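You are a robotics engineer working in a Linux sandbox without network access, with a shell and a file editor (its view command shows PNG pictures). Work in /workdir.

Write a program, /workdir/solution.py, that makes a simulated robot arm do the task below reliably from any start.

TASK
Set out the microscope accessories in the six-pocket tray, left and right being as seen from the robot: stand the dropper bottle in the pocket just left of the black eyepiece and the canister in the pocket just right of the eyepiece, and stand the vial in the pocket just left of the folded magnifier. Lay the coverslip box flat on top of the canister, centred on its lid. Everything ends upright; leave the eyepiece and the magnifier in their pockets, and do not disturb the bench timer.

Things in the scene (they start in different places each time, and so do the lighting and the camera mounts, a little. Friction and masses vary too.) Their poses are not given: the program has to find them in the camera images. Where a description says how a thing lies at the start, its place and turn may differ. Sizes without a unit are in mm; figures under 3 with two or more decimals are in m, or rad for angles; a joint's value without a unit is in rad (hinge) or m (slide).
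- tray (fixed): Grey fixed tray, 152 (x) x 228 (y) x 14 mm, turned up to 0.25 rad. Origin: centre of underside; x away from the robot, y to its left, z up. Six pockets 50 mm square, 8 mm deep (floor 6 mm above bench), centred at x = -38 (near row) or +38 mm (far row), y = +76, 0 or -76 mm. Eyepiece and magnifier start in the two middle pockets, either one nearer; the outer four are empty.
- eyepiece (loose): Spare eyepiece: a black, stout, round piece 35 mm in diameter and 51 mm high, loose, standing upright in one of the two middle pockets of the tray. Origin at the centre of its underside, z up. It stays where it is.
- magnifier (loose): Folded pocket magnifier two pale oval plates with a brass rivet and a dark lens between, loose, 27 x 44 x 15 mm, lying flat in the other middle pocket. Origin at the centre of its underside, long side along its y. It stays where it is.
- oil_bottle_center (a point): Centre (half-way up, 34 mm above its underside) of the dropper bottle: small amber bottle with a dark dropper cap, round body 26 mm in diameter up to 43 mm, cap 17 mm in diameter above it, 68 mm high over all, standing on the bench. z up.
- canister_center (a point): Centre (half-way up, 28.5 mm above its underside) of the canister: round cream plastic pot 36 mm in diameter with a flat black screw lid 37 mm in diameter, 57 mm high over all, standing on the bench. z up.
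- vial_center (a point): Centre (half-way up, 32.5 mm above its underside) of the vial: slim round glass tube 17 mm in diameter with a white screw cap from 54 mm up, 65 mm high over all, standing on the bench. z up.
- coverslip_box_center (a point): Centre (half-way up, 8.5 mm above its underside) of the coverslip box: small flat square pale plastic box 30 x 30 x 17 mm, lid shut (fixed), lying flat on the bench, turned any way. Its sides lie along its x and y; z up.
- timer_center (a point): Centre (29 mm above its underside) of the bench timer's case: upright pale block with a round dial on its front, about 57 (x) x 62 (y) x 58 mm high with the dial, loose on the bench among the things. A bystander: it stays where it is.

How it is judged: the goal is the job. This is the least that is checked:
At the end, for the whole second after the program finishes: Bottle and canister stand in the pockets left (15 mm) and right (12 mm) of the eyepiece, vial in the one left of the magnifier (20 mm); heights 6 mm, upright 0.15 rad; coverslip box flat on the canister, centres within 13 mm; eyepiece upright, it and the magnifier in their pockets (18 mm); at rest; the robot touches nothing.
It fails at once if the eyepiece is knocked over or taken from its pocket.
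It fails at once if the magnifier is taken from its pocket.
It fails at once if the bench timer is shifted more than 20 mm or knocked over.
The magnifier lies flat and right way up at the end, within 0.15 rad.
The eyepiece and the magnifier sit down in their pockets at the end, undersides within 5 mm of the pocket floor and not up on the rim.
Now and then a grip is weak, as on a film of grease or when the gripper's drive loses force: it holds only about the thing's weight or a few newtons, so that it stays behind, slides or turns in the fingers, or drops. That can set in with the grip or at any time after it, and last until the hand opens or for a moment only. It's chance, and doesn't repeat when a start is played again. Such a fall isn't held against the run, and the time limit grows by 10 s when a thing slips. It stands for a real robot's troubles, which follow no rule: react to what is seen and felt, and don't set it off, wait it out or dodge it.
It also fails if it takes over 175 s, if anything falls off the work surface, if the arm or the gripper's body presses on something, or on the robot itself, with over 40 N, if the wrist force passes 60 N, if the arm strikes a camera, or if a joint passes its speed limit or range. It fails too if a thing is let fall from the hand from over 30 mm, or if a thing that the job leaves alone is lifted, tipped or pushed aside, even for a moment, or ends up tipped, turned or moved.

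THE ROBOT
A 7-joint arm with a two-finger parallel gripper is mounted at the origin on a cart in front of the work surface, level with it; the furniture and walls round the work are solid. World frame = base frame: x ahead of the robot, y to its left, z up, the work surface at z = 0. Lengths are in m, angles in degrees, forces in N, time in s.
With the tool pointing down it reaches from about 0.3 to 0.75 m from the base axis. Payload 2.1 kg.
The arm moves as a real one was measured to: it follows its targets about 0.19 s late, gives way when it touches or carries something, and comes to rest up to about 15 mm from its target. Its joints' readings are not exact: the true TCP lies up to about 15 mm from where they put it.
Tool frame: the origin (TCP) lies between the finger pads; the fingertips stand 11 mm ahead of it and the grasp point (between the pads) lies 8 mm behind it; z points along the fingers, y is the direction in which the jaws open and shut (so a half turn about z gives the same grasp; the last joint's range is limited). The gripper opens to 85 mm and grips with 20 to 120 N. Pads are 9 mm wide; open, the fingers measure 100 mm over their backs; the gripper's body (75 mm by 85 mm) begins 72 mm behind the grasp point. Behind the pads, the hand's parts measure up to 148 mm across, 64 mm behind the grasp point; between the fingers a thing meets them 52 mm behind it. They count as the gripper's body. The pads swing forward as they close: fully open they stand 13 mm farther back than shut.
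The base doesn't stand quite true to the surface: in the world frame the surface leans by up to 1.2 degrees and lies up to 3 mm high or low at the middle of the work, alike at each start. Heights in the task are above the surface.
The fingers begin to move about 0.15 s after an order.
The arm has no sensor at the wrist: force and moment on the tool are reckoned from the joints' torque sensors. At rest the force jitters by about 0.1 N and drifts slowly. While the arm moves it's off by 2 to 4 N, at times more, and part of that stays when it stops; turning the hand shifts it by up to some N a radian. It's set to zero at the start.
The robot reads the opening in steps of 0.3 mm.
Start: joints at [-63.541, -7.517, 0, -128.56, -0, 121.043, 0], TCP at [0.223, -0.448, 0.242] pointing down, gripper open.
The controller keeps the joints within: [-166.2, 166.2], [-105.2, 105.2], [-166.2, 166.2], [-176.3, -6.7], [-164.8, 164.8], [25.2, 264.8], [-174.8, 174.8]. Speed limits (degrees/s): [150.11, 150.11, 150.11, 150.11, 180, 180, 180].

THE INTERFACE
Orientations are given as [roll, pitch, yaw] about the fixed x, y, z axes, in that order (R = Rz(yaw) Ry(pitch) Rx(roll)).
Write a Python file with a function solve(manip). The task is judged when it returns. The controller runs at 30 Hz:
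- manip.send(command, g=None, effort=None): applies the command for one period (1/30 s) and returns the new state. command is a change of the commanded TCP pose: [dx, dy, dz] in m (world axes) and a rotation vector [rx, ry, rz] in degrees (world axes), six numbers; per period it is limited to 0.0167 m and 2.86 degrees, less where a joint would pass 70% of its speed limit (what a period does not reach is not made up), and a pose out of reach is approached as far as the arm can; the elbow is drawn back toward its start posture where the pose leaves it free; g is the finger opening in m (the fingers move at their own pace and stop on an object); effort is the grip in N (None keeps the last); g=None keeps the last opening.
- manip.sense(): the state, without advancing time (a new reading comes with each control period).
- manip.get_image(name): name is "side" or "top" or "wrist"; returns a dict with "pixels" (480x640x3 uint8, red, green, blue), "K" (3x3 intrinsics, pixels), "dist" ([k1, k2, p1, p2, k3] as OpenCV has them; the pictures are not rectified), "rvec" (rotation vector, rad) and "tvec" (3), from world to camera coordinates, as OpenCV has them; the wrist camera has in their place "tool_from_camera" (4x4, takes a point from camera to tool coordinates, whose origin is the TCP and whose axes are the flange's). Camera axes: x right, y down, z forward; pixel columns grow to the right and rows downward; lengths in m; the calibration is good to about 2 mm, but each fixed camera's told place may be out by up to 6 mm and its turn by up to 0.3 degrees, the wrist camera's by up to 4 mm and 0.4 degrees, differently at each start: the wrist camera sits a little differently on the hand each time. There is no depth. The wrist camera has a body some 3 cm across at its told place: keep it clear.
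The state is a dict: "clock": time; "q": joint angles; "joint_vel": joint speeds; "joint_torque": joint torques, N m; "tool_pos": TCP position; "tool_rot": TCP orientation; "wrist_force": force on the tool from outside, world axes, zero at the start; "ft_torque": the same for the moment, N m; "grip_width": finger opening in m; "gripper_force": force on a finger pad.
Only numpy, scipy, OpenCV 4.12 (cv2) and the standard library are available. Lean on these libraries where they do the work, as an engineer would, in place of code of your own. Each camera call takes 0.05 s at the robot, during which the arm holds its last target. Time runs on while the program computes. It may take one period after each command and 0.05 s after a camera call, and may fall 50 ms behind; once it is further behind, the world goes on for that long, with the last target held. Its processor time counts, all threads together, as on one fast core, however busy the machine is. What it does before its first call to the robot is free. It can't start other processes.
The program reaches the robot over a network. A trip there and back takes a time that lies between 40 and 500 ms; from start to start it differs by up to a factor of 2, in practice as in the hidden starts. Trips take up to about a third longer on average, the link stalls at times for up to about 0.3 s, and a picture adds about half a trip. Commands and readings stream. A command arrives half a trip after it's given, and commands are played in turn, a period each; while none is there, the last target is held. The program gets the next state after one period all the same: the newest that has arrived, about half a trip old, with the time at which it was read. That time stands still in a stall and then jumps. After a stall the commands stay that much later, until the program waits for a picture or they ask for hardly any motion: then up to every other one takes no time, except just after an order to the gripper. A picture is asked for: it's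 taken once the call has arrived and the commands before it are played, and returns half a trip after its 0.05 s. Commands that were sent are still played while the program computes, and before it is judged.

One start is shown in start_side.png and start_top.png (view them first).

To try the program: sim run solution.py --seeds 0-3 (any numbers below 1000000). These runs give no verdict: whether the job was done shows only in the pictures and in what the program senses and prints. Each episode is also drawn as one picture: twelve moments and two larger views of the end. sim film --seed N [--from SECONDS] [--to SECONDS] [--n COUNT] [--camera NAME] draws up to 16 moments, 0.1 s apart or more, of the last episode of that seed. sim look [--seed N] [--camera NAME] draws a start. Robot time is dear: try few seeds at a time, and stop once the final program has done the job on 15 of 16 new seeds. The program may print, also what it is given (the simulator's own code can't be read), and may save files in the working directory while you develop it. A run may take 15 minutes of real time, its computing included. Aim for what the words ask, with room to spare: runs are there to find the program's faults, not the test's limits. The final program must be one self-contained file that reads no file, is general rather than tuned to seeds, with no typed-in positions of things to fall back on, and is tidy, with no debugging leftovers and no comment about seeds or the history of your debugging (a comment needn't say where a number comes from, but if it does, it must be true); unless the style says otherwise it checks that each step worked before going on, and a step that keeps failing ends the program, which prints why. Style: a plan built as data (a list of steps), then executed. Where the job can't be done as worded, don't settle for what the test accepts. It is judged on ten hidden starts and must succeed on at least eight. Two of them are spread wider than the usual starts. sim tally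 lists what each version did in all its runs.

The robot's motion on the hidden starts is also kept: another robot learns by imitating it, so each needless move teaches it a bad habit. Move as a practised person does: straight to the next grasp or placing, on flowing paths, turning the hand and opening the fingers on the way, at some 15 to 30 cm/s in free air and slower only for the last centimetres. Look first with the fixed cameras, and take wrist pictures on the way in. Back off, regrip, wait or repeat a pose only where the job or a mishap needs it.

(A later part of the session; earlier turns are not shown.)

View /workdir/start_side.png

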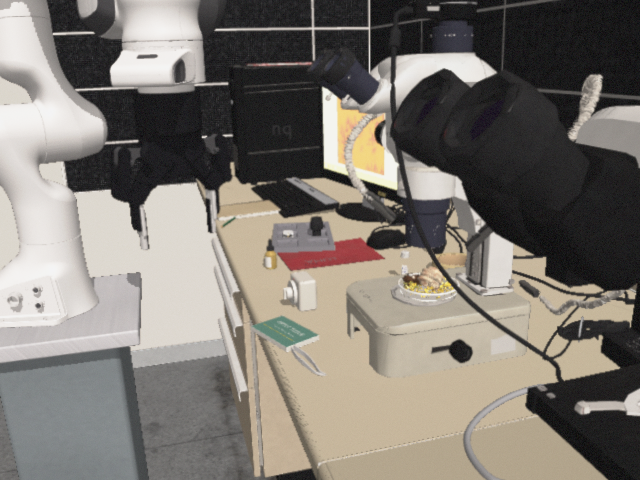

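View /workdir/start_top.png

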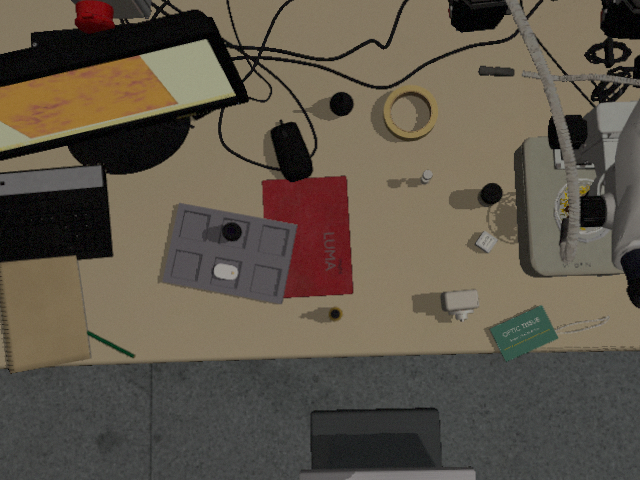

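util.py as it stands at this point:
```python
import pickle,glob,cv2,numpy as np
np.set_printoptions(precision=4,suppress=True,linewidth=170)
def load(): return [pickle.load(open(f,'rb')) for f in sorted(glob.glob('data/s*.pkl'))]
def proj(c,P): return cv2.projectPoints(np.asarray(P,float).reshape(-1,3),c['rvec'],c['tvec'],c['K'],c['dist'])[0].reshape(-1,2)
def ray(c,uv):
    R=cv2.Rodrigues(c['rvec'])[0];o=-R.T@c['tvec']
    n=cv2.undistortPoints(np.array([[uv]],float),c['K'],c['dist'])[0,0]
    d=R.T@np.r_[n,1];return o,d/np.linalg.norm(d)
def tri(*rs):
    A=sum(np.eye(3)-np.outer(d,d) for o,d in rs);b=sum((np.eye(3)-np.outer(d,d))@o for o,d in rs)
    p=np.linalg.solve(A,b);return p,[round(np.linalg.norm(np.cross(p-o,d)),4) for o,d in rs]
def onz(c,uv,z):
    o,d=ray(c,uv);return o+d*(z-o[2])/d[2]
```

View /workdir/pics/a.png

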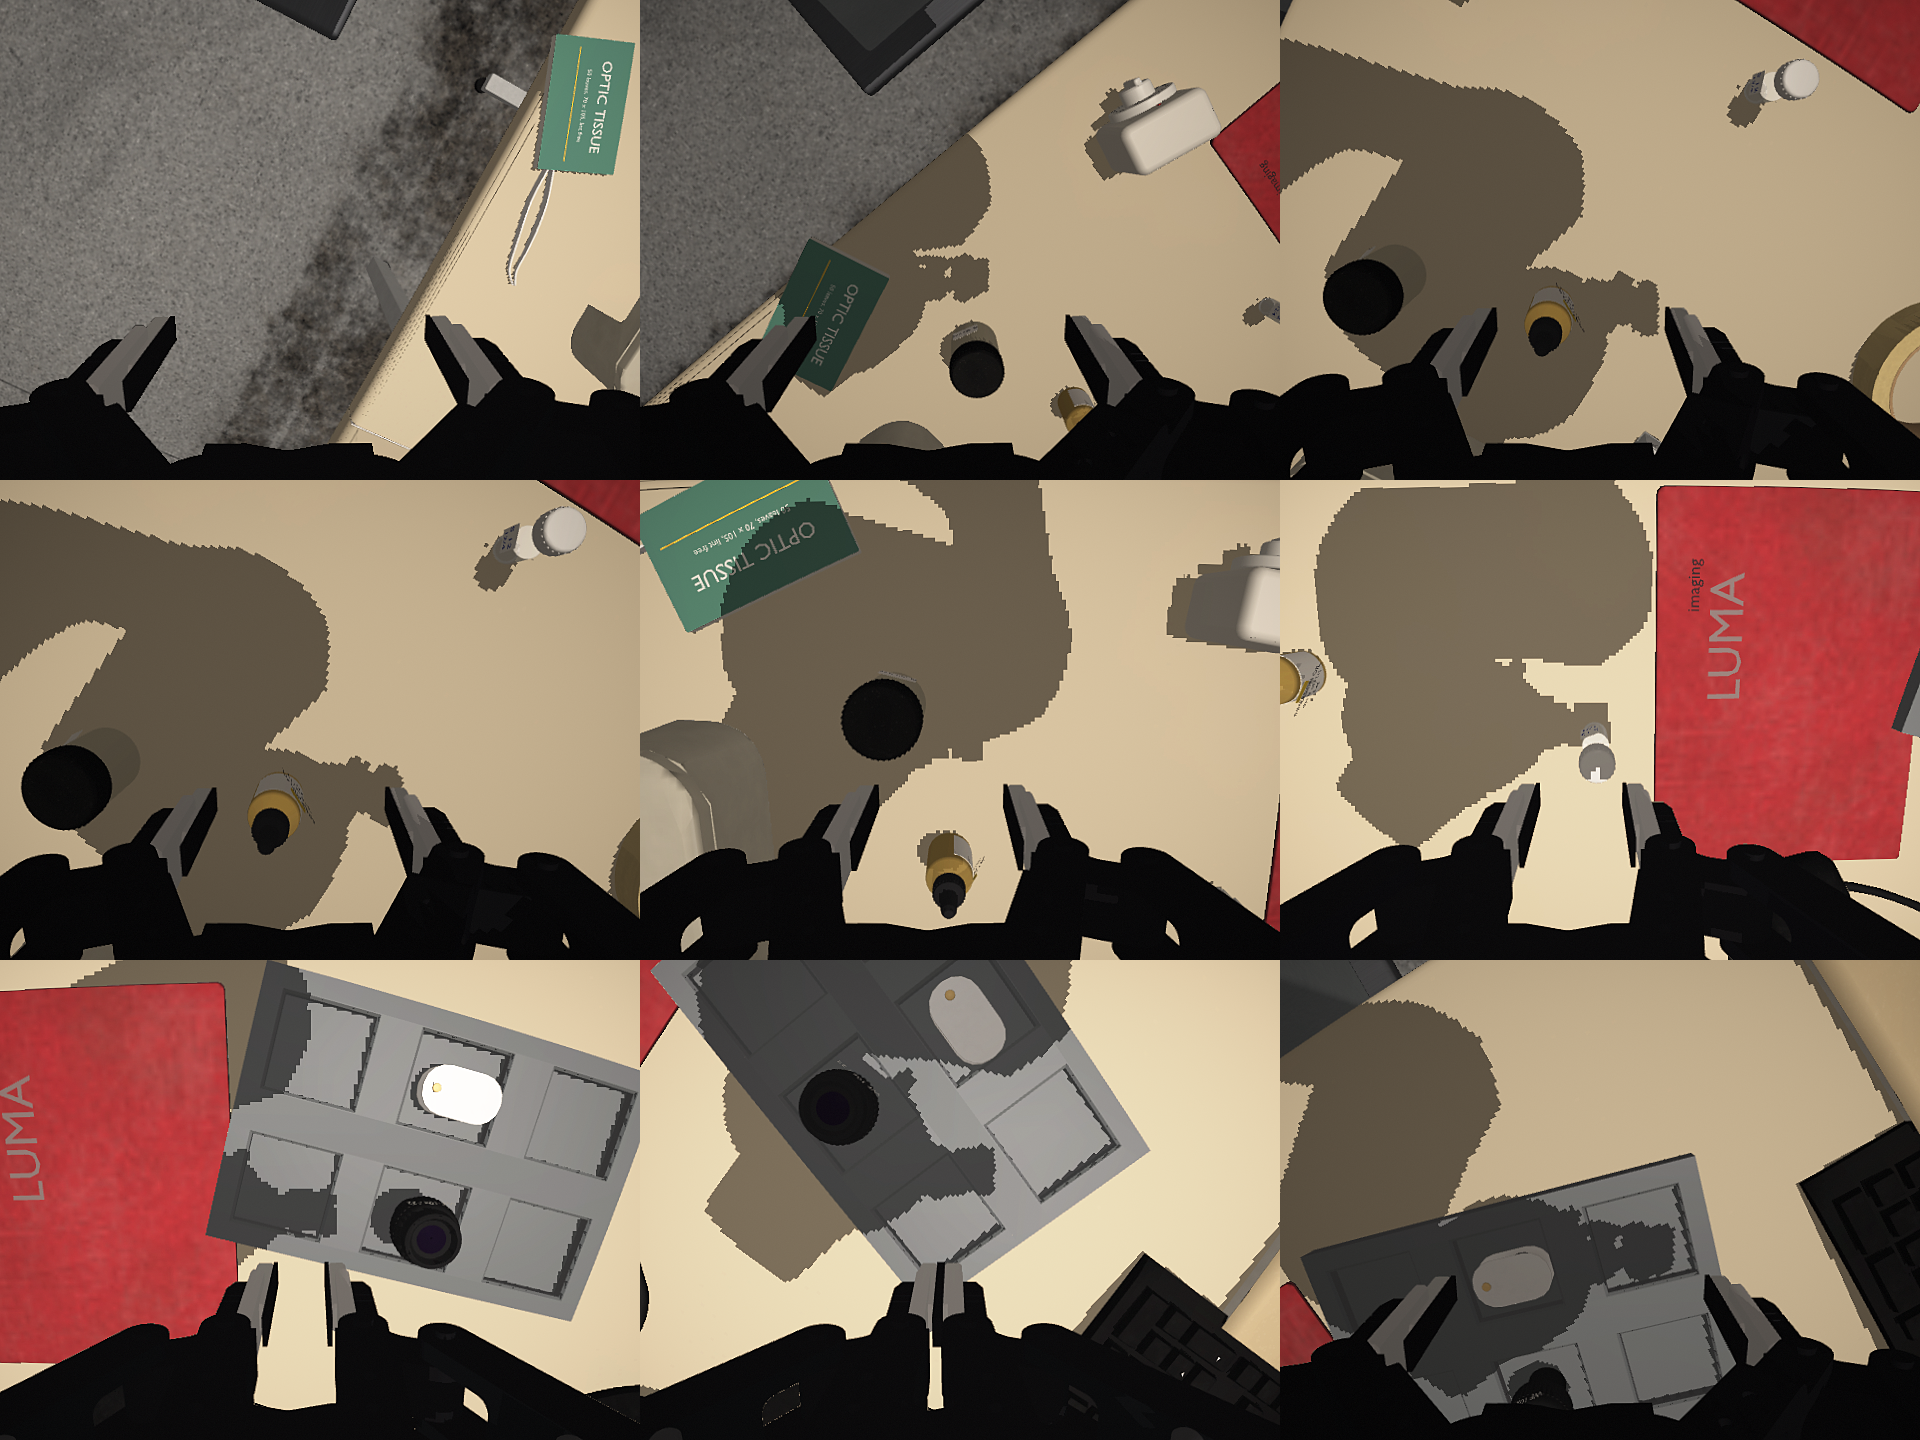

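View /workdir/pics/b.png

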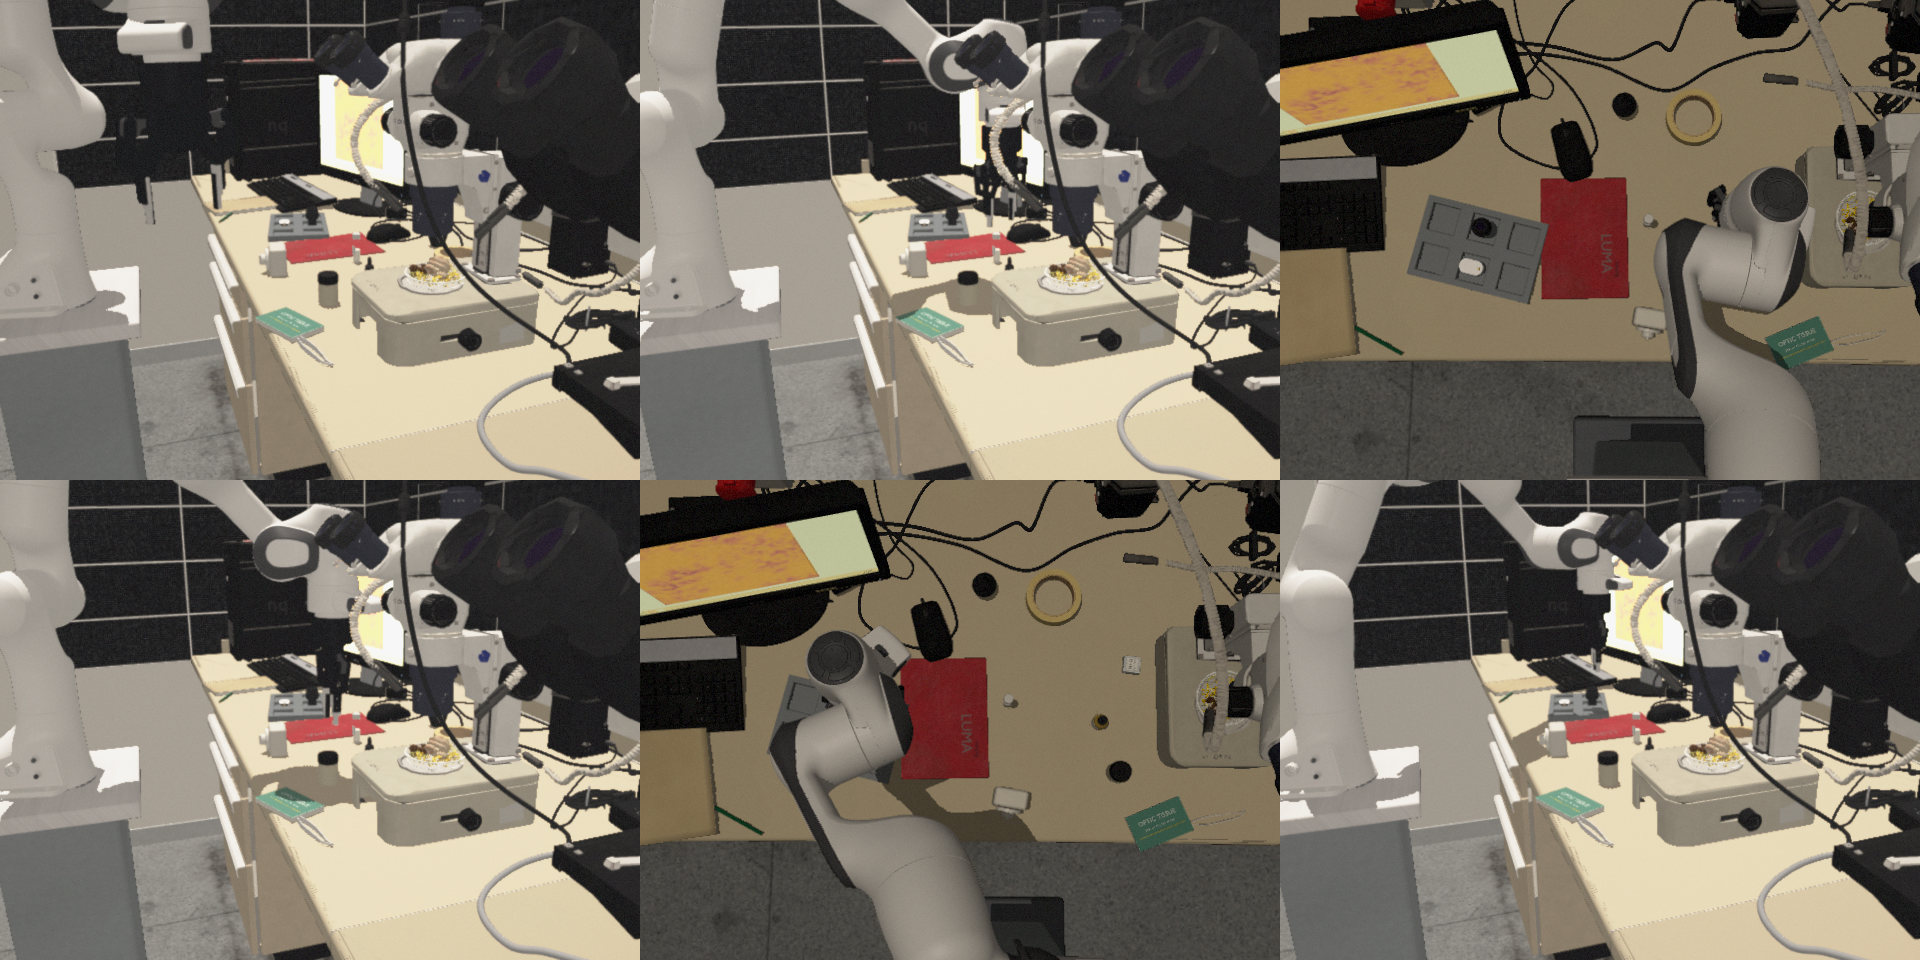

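```bash
cd /workdir; python3 - <<'E'
from util import *
D=load()
rows=[]
for k in (0,4,8,11,14,15):
    im=D[k]['top']['pixels'][130:350,130:520].astype('f')
    im=cv2.GaussianBlur(im,(0,0),.7)
    L=np.log(im+6);b=np.median(L[:,220:350].reshape(-1,3),0);L-=b
    print(np.exp(b)-6)
    f=[L[...,2]*128+128,(L[...,2]-L[...,:2].mean(-1))*300+128,(L[...,0]-L[...,1])*300+128]
    rows.append(np.hstack([np.clip(np.exp(L[...,::-1])*128,0,255)]+[np.dstack([np.clip(x,0,255)]*3) for x in f]))
cv2.imwrite('pics/a.png',cv2.resize(np.vstack(rows).astype('u1'),None,fx=1.2,fy=1.2))
log,pics=pickle.load(open('data/ex1.pkl','rb'))
W=[p[4]['pixels'] for p in pics if p[0]=='wrist']
o=[]
for im in W[1:]+W[:1]:
    L=np.log(cv2.GaussianBlur(im.astype('f'),(0,0),.7)+6)
    o.append(np.clip((L[...,2]-L[...,:2].mean(-1))*300+190,0,255))
cv2.imwrite('pics/b.png',np.vstack([np.hstack(o[i:i+3]) for i in (0,3,6)]).astype('u1'))
E
```

View /workdir/pics/a.png

View /workdir/pics/b.png

```text
[132.1645 117.5488  90.973 ]
[131.8152 128.5539  98.783 ]
[134.4843 129.7351  93.2028]
[128.8945 113.5297  88.4434]
[140.9889 122.6211  93.8828]
[135.8969 135.7714 104.0909]
```

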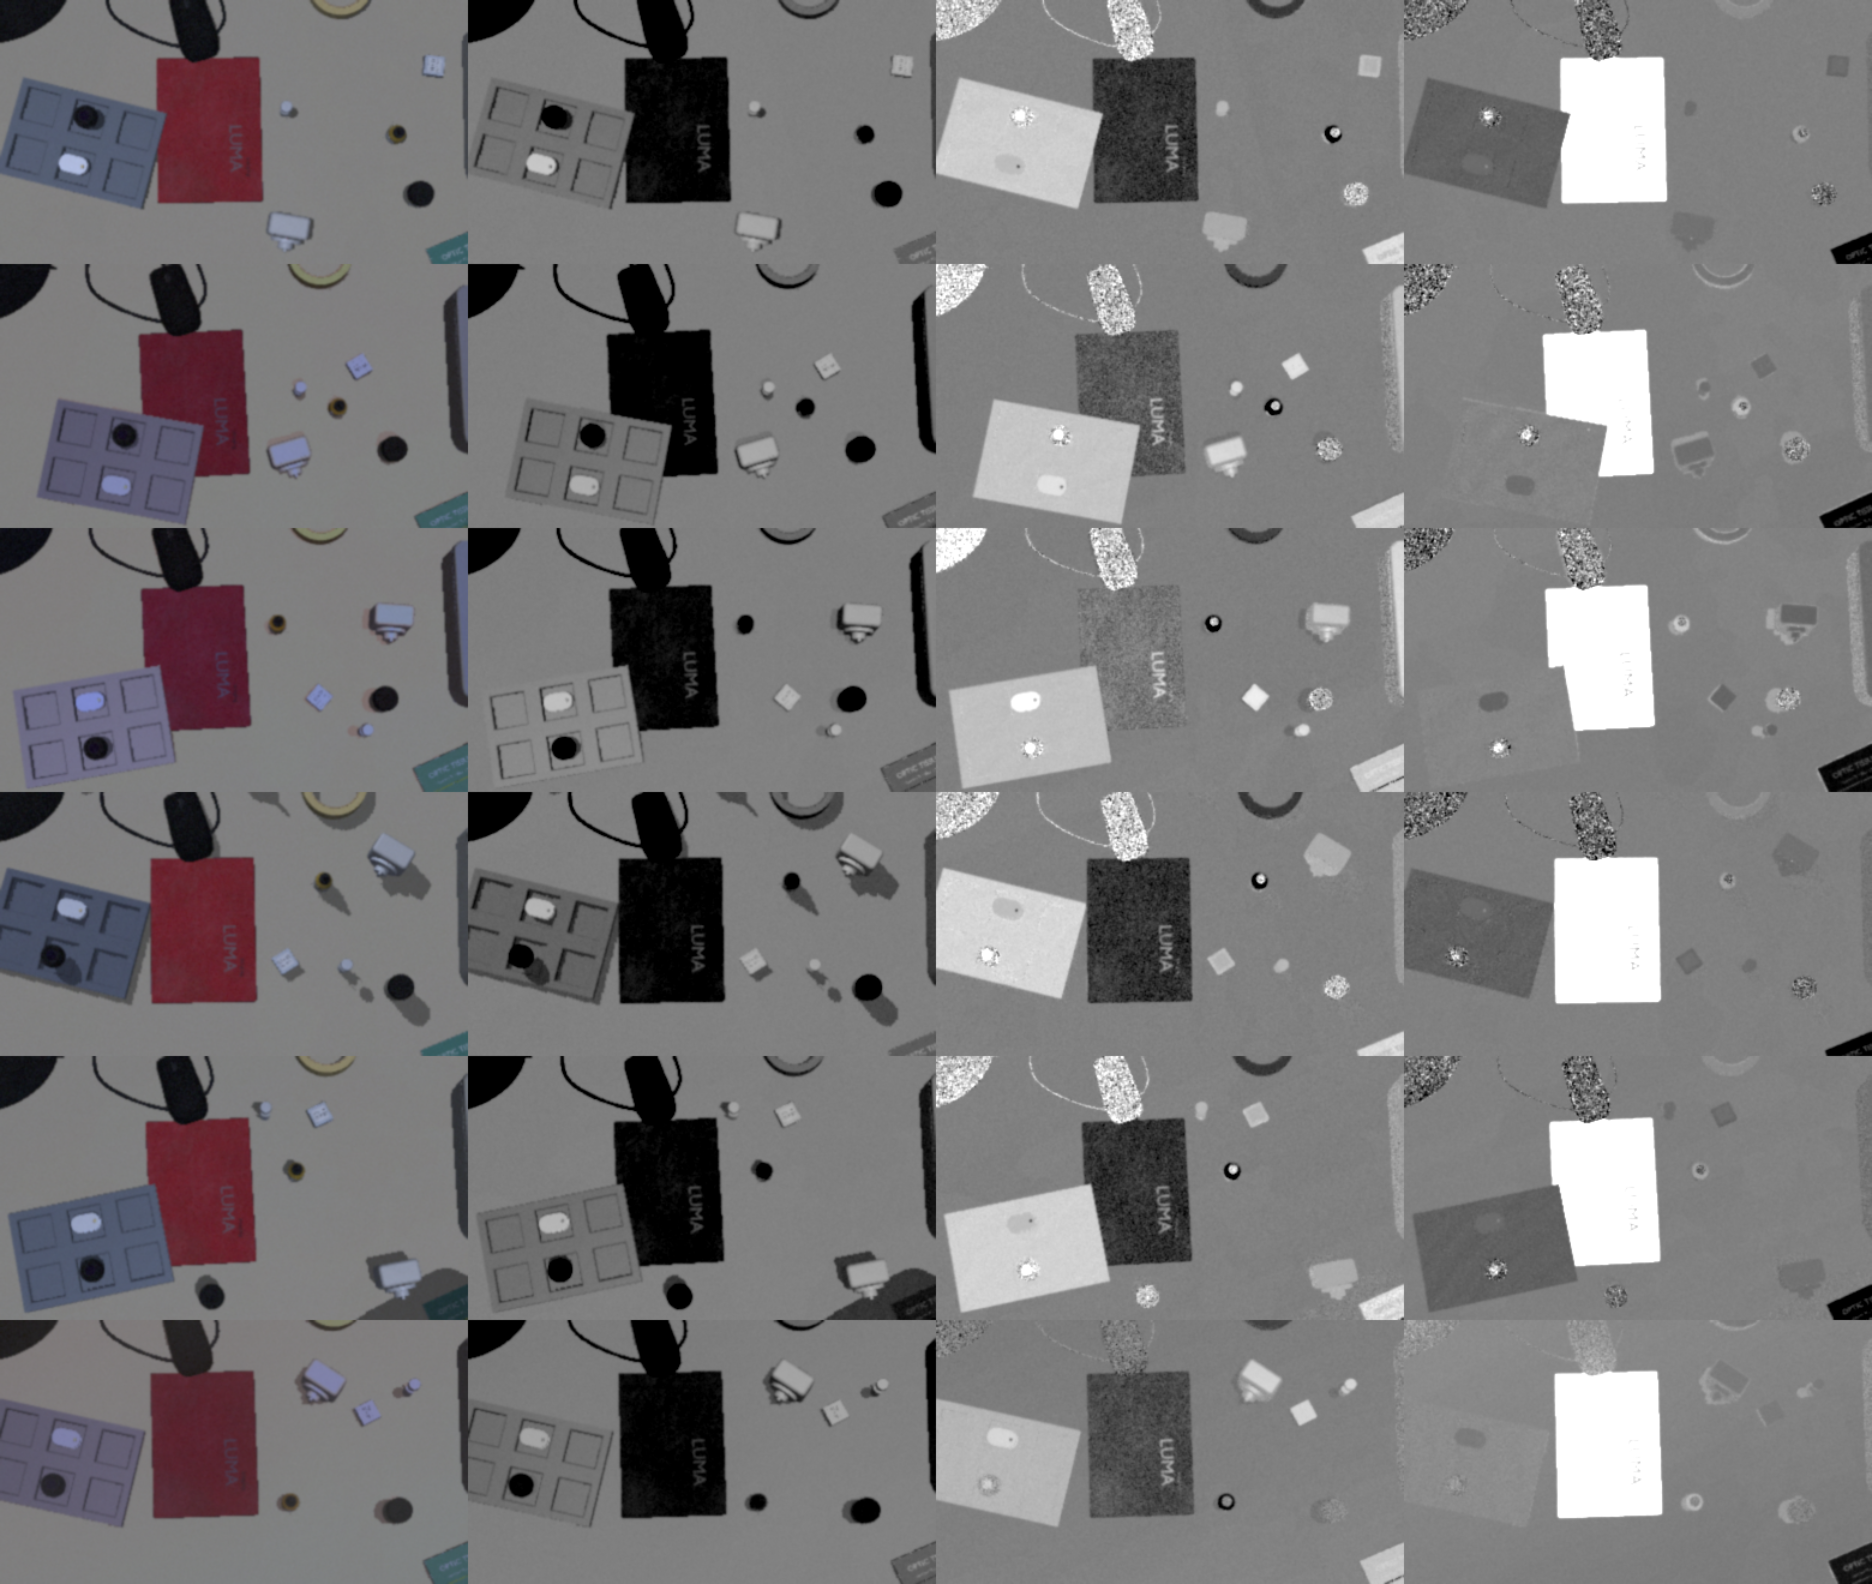

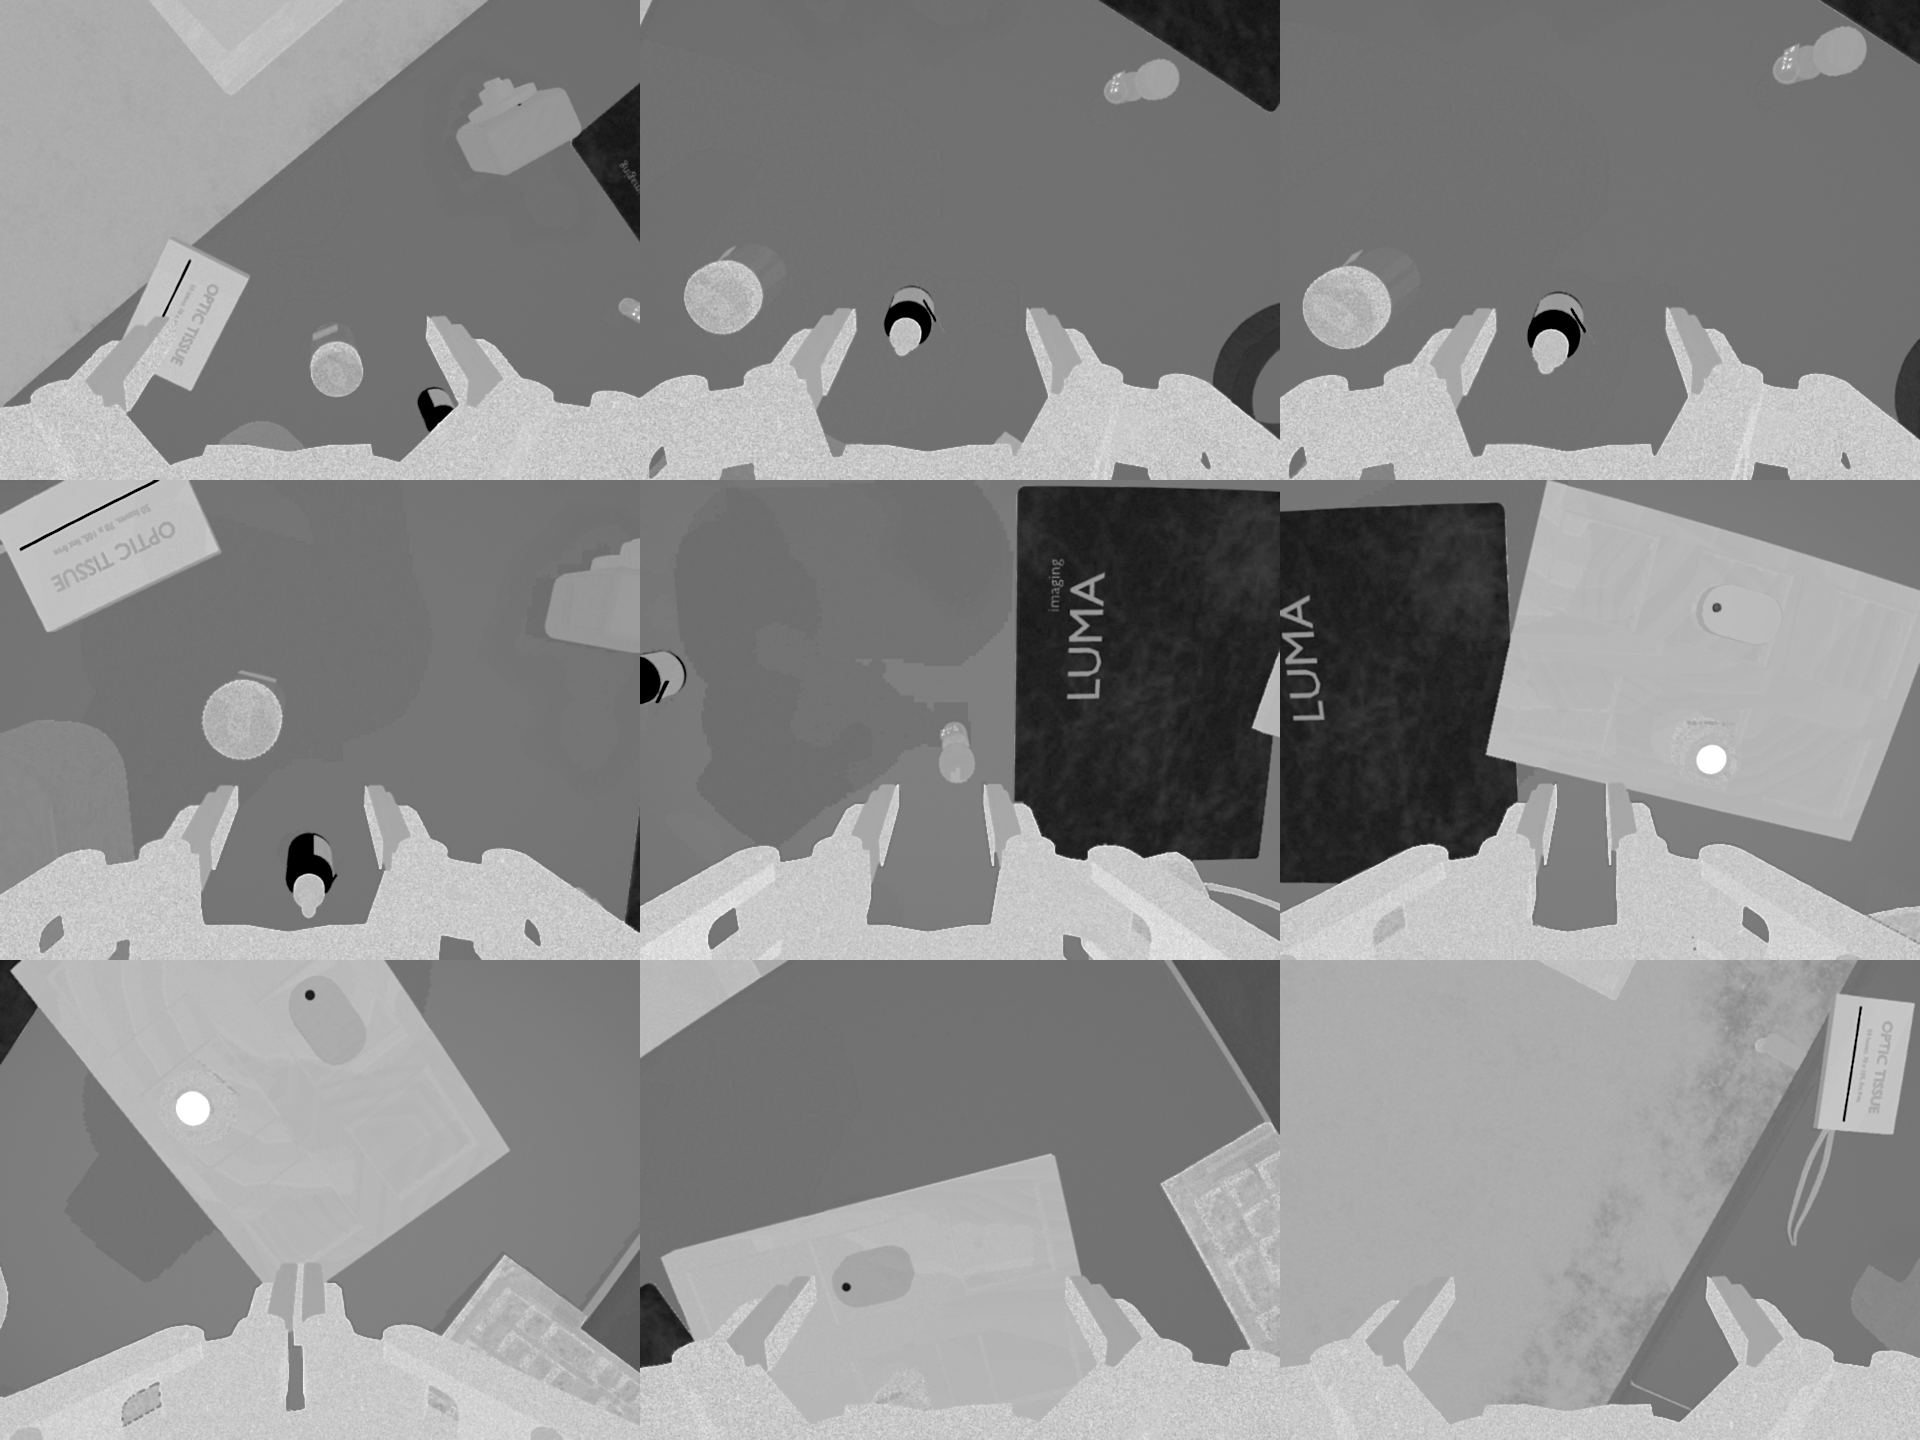

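```bash
cd /workdir; python3 - <<'E'
from util import *
D=load()
for d in D: print(d['wrist']['pixels'][250:290,560:600].reshape(-1,3).mean(0).round(),d['side']['pixels'][400:420,380:420].reshape(-1,3).mean(0).round(),d['s']['grip_width'],d['s']['q'])
log,pics=pickle.load(open('data/ex1.pkl','rb'))
W=[p[4]['pixels'][:,:,::-1] for p in pics if p[0]=='wrist']
def z(i,x,y,h=60,s=4,g=1.3): return cv2.convertScaleAbs(cv2.resize(W[i][y-h:y+h,x-h:x+h],None,fx=s,fy=s,interpolation=cv2.INTER_CUBIC),alpha=g)
cv2.imwrite('pics/a.png',np.vstack([np.hstack([z(3,272,335),z(4,308,390),z(3,535,62,g=1),z(5,316,270,g=1)]),np.hstack([z(3,80,305,g=2),z(0,140,360),z(0,460,360),z(6,300,350)])]))
E
```

View /workdir/pics/a.png

```text
[219. 198. 163.] [232. 220. 187.] 0.08526 [ -63.5411   -7.3734    0.0005 -128.5466    0.      121.0367    0.0002]
[241. 220. 172.] [233. 216. 174.] 0.08526 [ -63.541    -7.3733    0.0004 -128.5467    0.      121.037    -0.    ]
[234. 214. 175.] [240. 230. 201.] 0.08526 [ -63.5408   -7.3733    0.0004 -128.5466   -0.0001  121.0371    0.    ]
[240. 227. 188.] [233. 220. 185.] 0.08526 [ -63.5409   -7.3733    0.0003 -128.5466    0.0002  121.037     0.0001]
[245. 241. 210.] [237. 224. 189.] 0.08526 [ -63.541    -7.3733    0.0004 -128.5465    0.0001  121.037    -0.0002]
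[245. 241. 203.] [242. 229. 190.] 0.08526 [ -63.5409   -7.3734    0.0004 -128.5468    0.0001  121.0368   -0.0002]
[238. 230. 197.] [232. 219. 190.] 0.08526 [ -63.5411   -7.3734    0.0004 -128.5467   -0.0001  121.0371   -0.    ]
[238. 221. 185.] [240. 230. 201.] 0.08526 [ -63.5411   -7.3733    0.0003 -128.5469    0.0001  121.0368   -0.    ]
[247. 240. 197.] [242. 228. 185.] 0.08526 [ -63.541    -7.3734    0.0002 -128.5466    0.0001  121.0371    0.0001]
[243. 230. 193.] [241. 229. 199.] 0.08526 [ -63.5408   -7.3734    0.0005 -128.5464   -0.0001  121.037     0.    ]
[228. 201. 155.] [227. 209. 167.] 0.08526 [ -63.541    -7.3732    0.0004 -128.5466    0.0001  121.0369   -0.0001]
[239. 221. 184.] [223. 208. 174.] 0.08526 [ -63.5409   -7.3733    0.0002 -128.5469    0.0001  121.0371   -0.    ]
[248. 239. 214.] [240. 231. 202.] 0.08526 [ -63.5409   -7.3733    0.0003 -128.5467    0.0001  121.037     0.0002]
[240. 228. 193.] [240. 230. 203.] 0.08526 [ -63.5409   -7.3733    0.0004 -128.5466    0.0001  121.0369    0.    ]
[228. 202. 162.] [227. 210. 172.] 0.08526 [ -63.5411   -7.3733    0.0001 -128.5466    0.0004  121.037     0.    ]
[241. 237. 205.] [240. 230. 198.] 0.08526 [ -63.5411   -7.3733    0.0003 -128.5466    0.      121.037     0.    ]
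```

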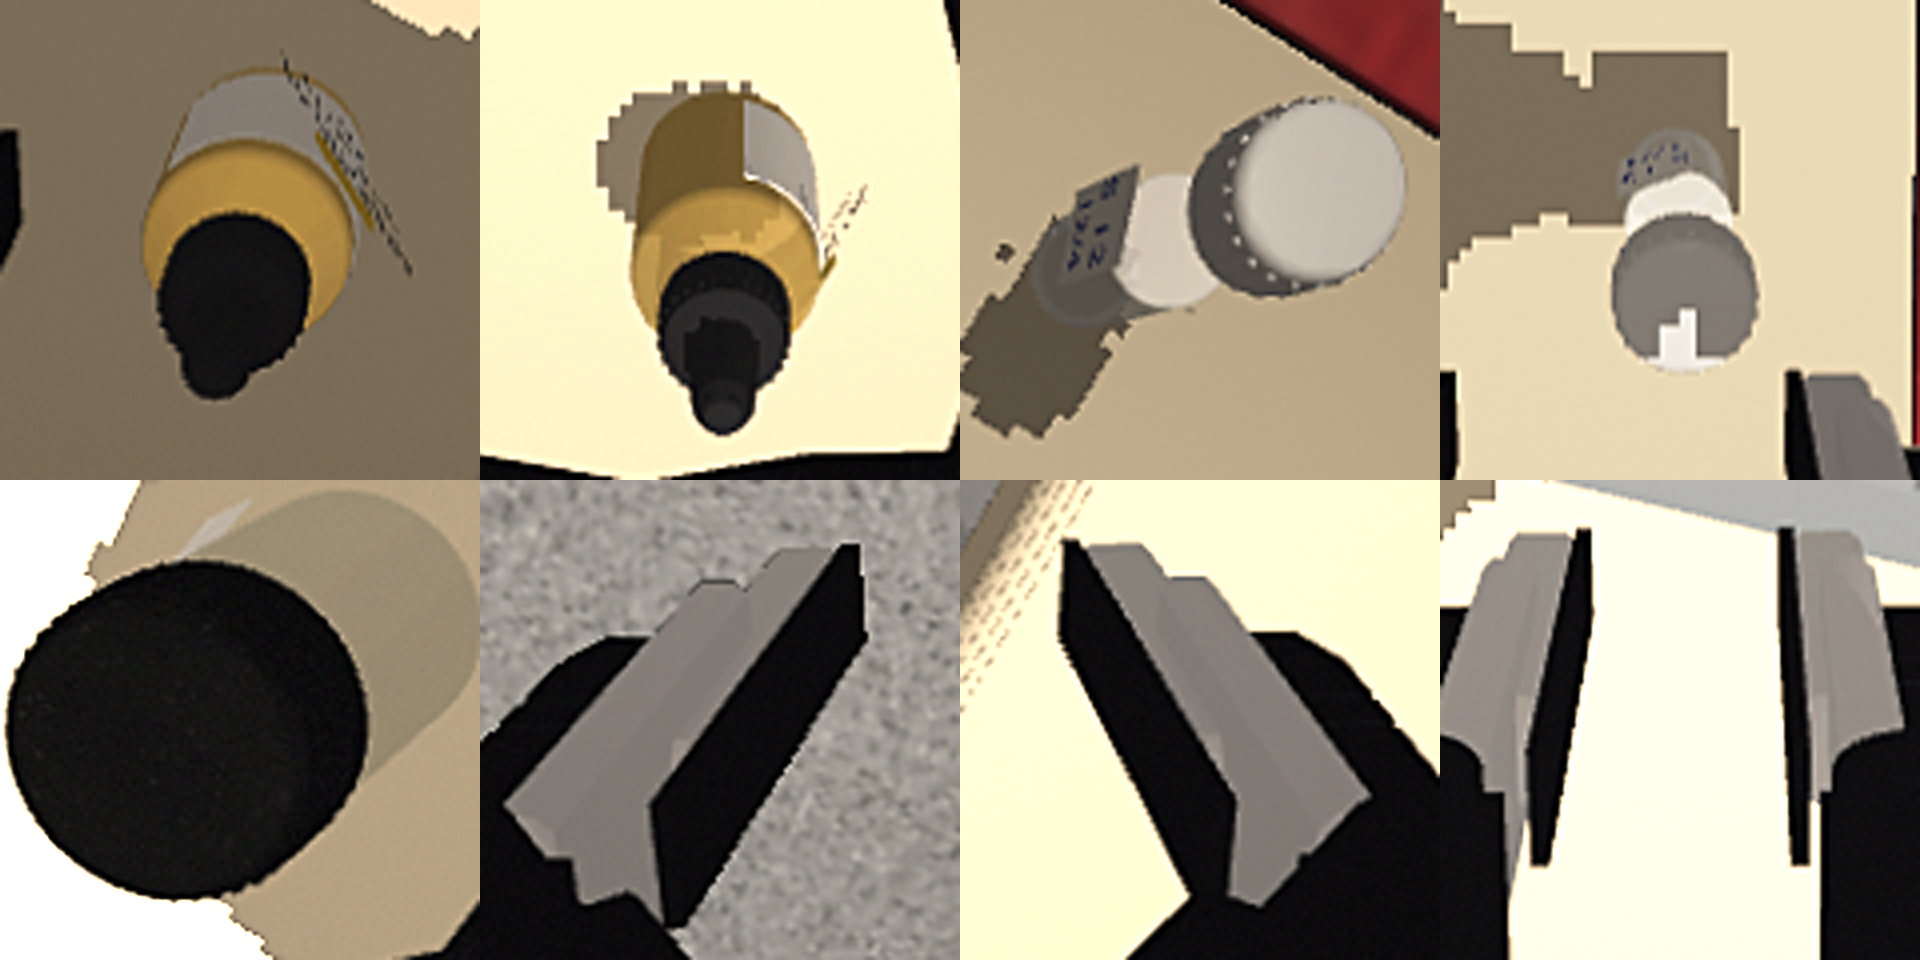

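```bash
cd /workdir; cat > vis.py <<'E'
from dataclasses import dataclass, field
import cv2
import numpy as np
from scipy.spatial.transform import Rotation as Rot
MM = 1e-3
UP = np.array([0.0, 0.0, 1.0])

def pose(position, rotation=None):
    T = np.eye(4)
    T[:3, 3] = position
    if rotation is not None:
        T[:3, :3] = rotation.as_matrix()
    return T

def apply(T, points):
    return np.asarray(points) @ T[:3, :3].T + T[:3, 3]

def rings(*profile):
    a = np.linspace(0, 2 * np.pi, 40, endpoint=False)
    return MM * np.vstack([np.c_[r * np.cos(a), r * np.sin(a), np.full_like(a, z)] for r, z in profile])

def block(xs, ys, zs):
    return MM * np.array([(x, y, z) for x in xs for y in ys for z in zs], float)

def tip_ahead(w):
    return MM * (11 - 0.935 * (56.9 - np.sqrt(57.1 ** 2 - (w / MM / 2 - 5) ** 2)))

class View:
    def __init__(self, image, T=None):
        self.K, self.dist = np.asarray(image["K"], float), np.asarray(image["dist"], float)
        self.T = T if T is not None else np.linalg.inv(pose(image["tvec"], Rot.from_rotvec(image["rvec"])))
        self.pixels=image['pixels']
        rgb = cv2.GaussianBlur(image["pixels"].astype(np.float32), (0, 0), 0.8)
        r, g, b = cv2.split(cv2.log(rgb + 8))
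        value = rgb.max(axis=2)
        blue = b - (r + g) / 2
        self.ch = {"dark": -np.minimum(value, 90) / 50, "grey": blue / 0.12, "amber": -blue / 0.4}
        self.hidden = np.zeros(value.shape, np.uint8)

    def project(self, points, jacobian=False):
        Ti = np.linalg.inv(self.T)
        uv, J = cv2.projectPoints(apply(Ti, points), np.zeros(3), np.zeros(3), self.K, self.dist)
        uv = uv.reshape(-1, 2)
        return (uv, J[:, 3:6].reshape(-1, 2, 3) @ Ti[:3, :3]) if jacobian else uv

def outline(view, parts, T, n=60):
    out=[];cover=[]
    for ch,pts in parts:
        P=apply(T,pts);uv=view.project(P).astype(np.float32)
        i=cv2.convexHull(uv,returnPoints=False).ravel();i=np.r_[i,i[0]]
        e=np.diff(uv[i],axis=0);l=np.linalg.norm(e,axis=1)+1e-9;s=np.r_[0,np.cumsum(l)]
        t=(np.arange(n)+.5)/n*s[-1];k=np.searchsorted(s,t)-1;f=((t-s[k])/l[k])[:,None]
        Q=P[i[k]]*(1-f)+P[i[k+1]]*f
        N=np.c_[e[k,1],-e[k,0]]/l[k,None]
        q=view.project(Q)
        ok=np.ones(n,bool)
        for h in cover: ok&=np.array([cv2.pointPolygonTest(h,tuple(p),True)<-2 for p in q])
        cover.append(uv[i[:-1]])
        if ch: out.append((ch,Q[ok],N[ok]))
    return out

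def sample(img,uv):
    return cv2.remap(img,uv.astype(np.float32),None,cv2.INTER_LINEAR,borderMode=cv2.BORDER_REPLICATE)

def fit(view,parts,T,sigma,search=0,n=60,reach=(6,4,3,2,2),pivot=None):
    T=T.copy();x=np.zeros(6);W0=np.diag(1/np.square(sigma))
    if search:
        g=np.arange(-search,search+1,2.);G=np.stack(np.meshgrid(g,g),-1).reshape(-1,2);sc=0;m=0
        for ch,Q,N in outline(view,parts,T,n):
            uv=view.project(Q)[:,None]+G
            d=sample(view.ch[ch],uv-2.5*N[:,None])-sample(view.ch[ch],uv+2.5*N[:,None])
            sc=sc+np.clip(d,-.5,1).sum(0)
        c=np.vstack([apply(T,p) for _,p in parts]).mean(0)
        J=view.project([c],True)[1][0]
        x[:2]=np.linalg.solve(J[:,:2],G[np.argmax(sc)]);T[:3,3]+=x[:3]
    for r in reach:
        A=[];b=[];w=[];tot=0
        c=T[:3,3] if pivot is None else apply(T,pivot)
        for ch,Q,N in outline(view,parts,T,n):
            uv,J=view.project(Q,True)
            seen=(uv>4).all(1)&(uv<[635,475]).all(1)&(sample(view.hidden,uv[:,None])[:,0]==0)
            if not seen.any(): continue
            Q,N,uv,J=Q[seen],N[seen],uv[seen],J[seen]
            s=np.arange(-r-1.5,r+1.6,.5)
            pr=sample(view.ch[ch],uv[:,None]+s[:,None]*N[:,None])
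            d=pr[:,:-4]-pr[:,4:];s=s[2:-2]
            k=np.argmax(d,1);pk=d.max(1)
            ww=np.maximum(d-.6*pk[:,None],0)*(abs(s-s[k,None])<=1.5)+1e-9
            off=(ww*s).sum(1)/ww.sum(1)
            Jn=np.einsum('ij,ijk->ik',N,J)
            A.append(np.c_[Jn,np.cross(Q-c,Jn)]);b.append(off);w.append(np.clip(pk/.3-.5,0,1)*(k>0)*(k<len(s)-1))
        A,b,w=np.vstack(A),np.concatenate(b),np.concatenate(w)
        dx=np.zeros(6)
        for it in range(4):
            e=b-A@dx;u=w/(1+(e/(r/3))**2)**2
            H=A.T@(A*u[:,None])+W0
            dx=np.linalg.solve(H,A.T@(u*b)-W0@x)
        x+=dx;T=pose(c+dx[:3],Rot.from_rotvec(dx[3:]))@pose(-c)@T
    e=b-A@dx;good=(w>.5)&(abs(e)<1.2)
    return T,x,np.sqrt(np.diag(np.linalg.inv(H))),good.mean(),np.sqrt(np.mean(e[good]**2)),len(b)

def draw(view,parts,T,im,s=1,o=(0,0),col=(0,255,0)):
    for ch,Q,N in outline(view,[(c or 'x',p) for c,p in parts],T):
        for p in view.project(Q): cv2.circle(im,tuple(np.round((p-o+.5)*s-.5).astype(int).tolist()),1,col,-1)
def pads(w,L=38,hw=4.5,th=1.8,dy=0):
    t=tip_ahead(w)/MM;h=w/MM/2+dy
    return [('dark',block((-hw,hw),(s*h,s*(h+th)),(t-L,t))) for s in (-1,1)]
E
python3 - <<'E'
from util import *
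from vis import *
D=load();ims=[];X=[]
for d in D:
    w=d['wrist'];v=View(w,w['tool_from_camera'])
    T,x,sd,g,rms,n=fit(v,pads(.08526),np.eye(4),[.003]*3+[.004]*3,search=20,pivot=w['tool_from_camera'][:3,3])
    print(x[:3]*1e3,np.degrees(x[3:]),T[:3,3]*1e3,g,rms);X.append(T[:3,3])
    im=cv2.convertScaleAbs(cv2.resize(w['pixels'][300:430,100:500,::-1],None,fx=4,fy=4),alpha=1.5);draw(v,pads(.08526),T,im,4,(100,300));ims.append(im)
print(np.mean(X,0)*1e3,np.std(X,0)*1e3)
cv2.imwrite('pics/a.png',np.vstack(ims[:2]))
E
```

View /workdir/pics/a.png

```text
[ 1.9882 -0.6953 -2.5812] [0.0413 0.0596 0.11  ] [ 2.1428 -0.6843 -2.645 ] 0.5166666666666667 0.41252656889795325
[ 0.7365  2.7896 -2.1099] [-0.1026  0.016  -0.0659] [ 0.7887  3.0014 -2.1399] 0.5 0.2680165783496424
[ 3.0925  0.0829 -0.8741] [0.1702 0.0285 0.1861] [ 3.1526 -0.1807 -0.8885] 0.475 0.3479232811873467
[ 0.1259  0.2199 -3.2715] [-0.0161  0.0196  0.0436] [ 0.176   0.3146 -3.2958] 0.4583333333333333 0.2252353783825884
[-1.0803 -0.2158  1.0193] [-0.12   -0.0352 -0.0942] [-1.1672  0.0126  1.0456] 0.4666666666666667 0.4239796612043146
[-3.0765 -0.826   0.0829] [-0.0556 -0.0598 -0.0942] [-3.2332 -0.7778  0.145 ] 0.475 0.25744050197175844
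[-0.113  -1.3526 -4.1135] [-0.1824  0.0249 -0.1804] [-0.0225 -1.0497 -4.1629] 0.49166666666666664 0.3321791336922348
[-0.2092  1.023  -2.3381] [-0.1401  0.0381 -0.1658] [-0.0835  1.2249 -2.3978] 0.525 0.4039962745911728
[ 0.6586  1.5303 -2.3728] [-0.0148  0.0116 -0.0419] [ 0.6961  1.5239 -2.3879] 0.5 0.2698752071355459
[ 0.404  -1.0718 -1.9365] [ 0.0535 -0.0586  0.0784] [ 0.2322 -1.1321 -1.8639] 0.525 0.531620664660578
[2.6064 2.7629 0.3642] [-0.045   0.0245  0.0654] [2.6679 2.9635 0.3309] 0.45 0.2883092924363079
[ 3.4401 -0.3911  0.0739] [0.2247 0.0573 0.1283] [ 3.5873 -0.8733  0.0321] 0.4666666666666667 0.3320876983171608
[-1.5414  0.121  -3.6099] [-0.1607  0.0128 -0.0878] [-1.4953  0.4704 -3.6431] 0.475 0.343692809429263
[-0.0905 -1.8713 -3.1757] [-0.0411 -0.0114 -0.1194] [-0.1092 -1.8927 -3.1672] 0.49166666666666664 0.28881697155653535
[ 2.0464 -0.491  -2.0389] [ 0.0322 -0.0027  0.0769] [ 2.0306 -0.4932 -2.0323] 0.4583333333333333 0.2633076207779294
[-0.3571  3.941  -4.0303] [0.0107 0.0434 0.1252] [-0.2496  4.0547 -4.0789] 0.49166666666666664 0.3499245316445582
[ 0.5696  0.4051 -1.9468] [1.746  1.655  1.5838]
```

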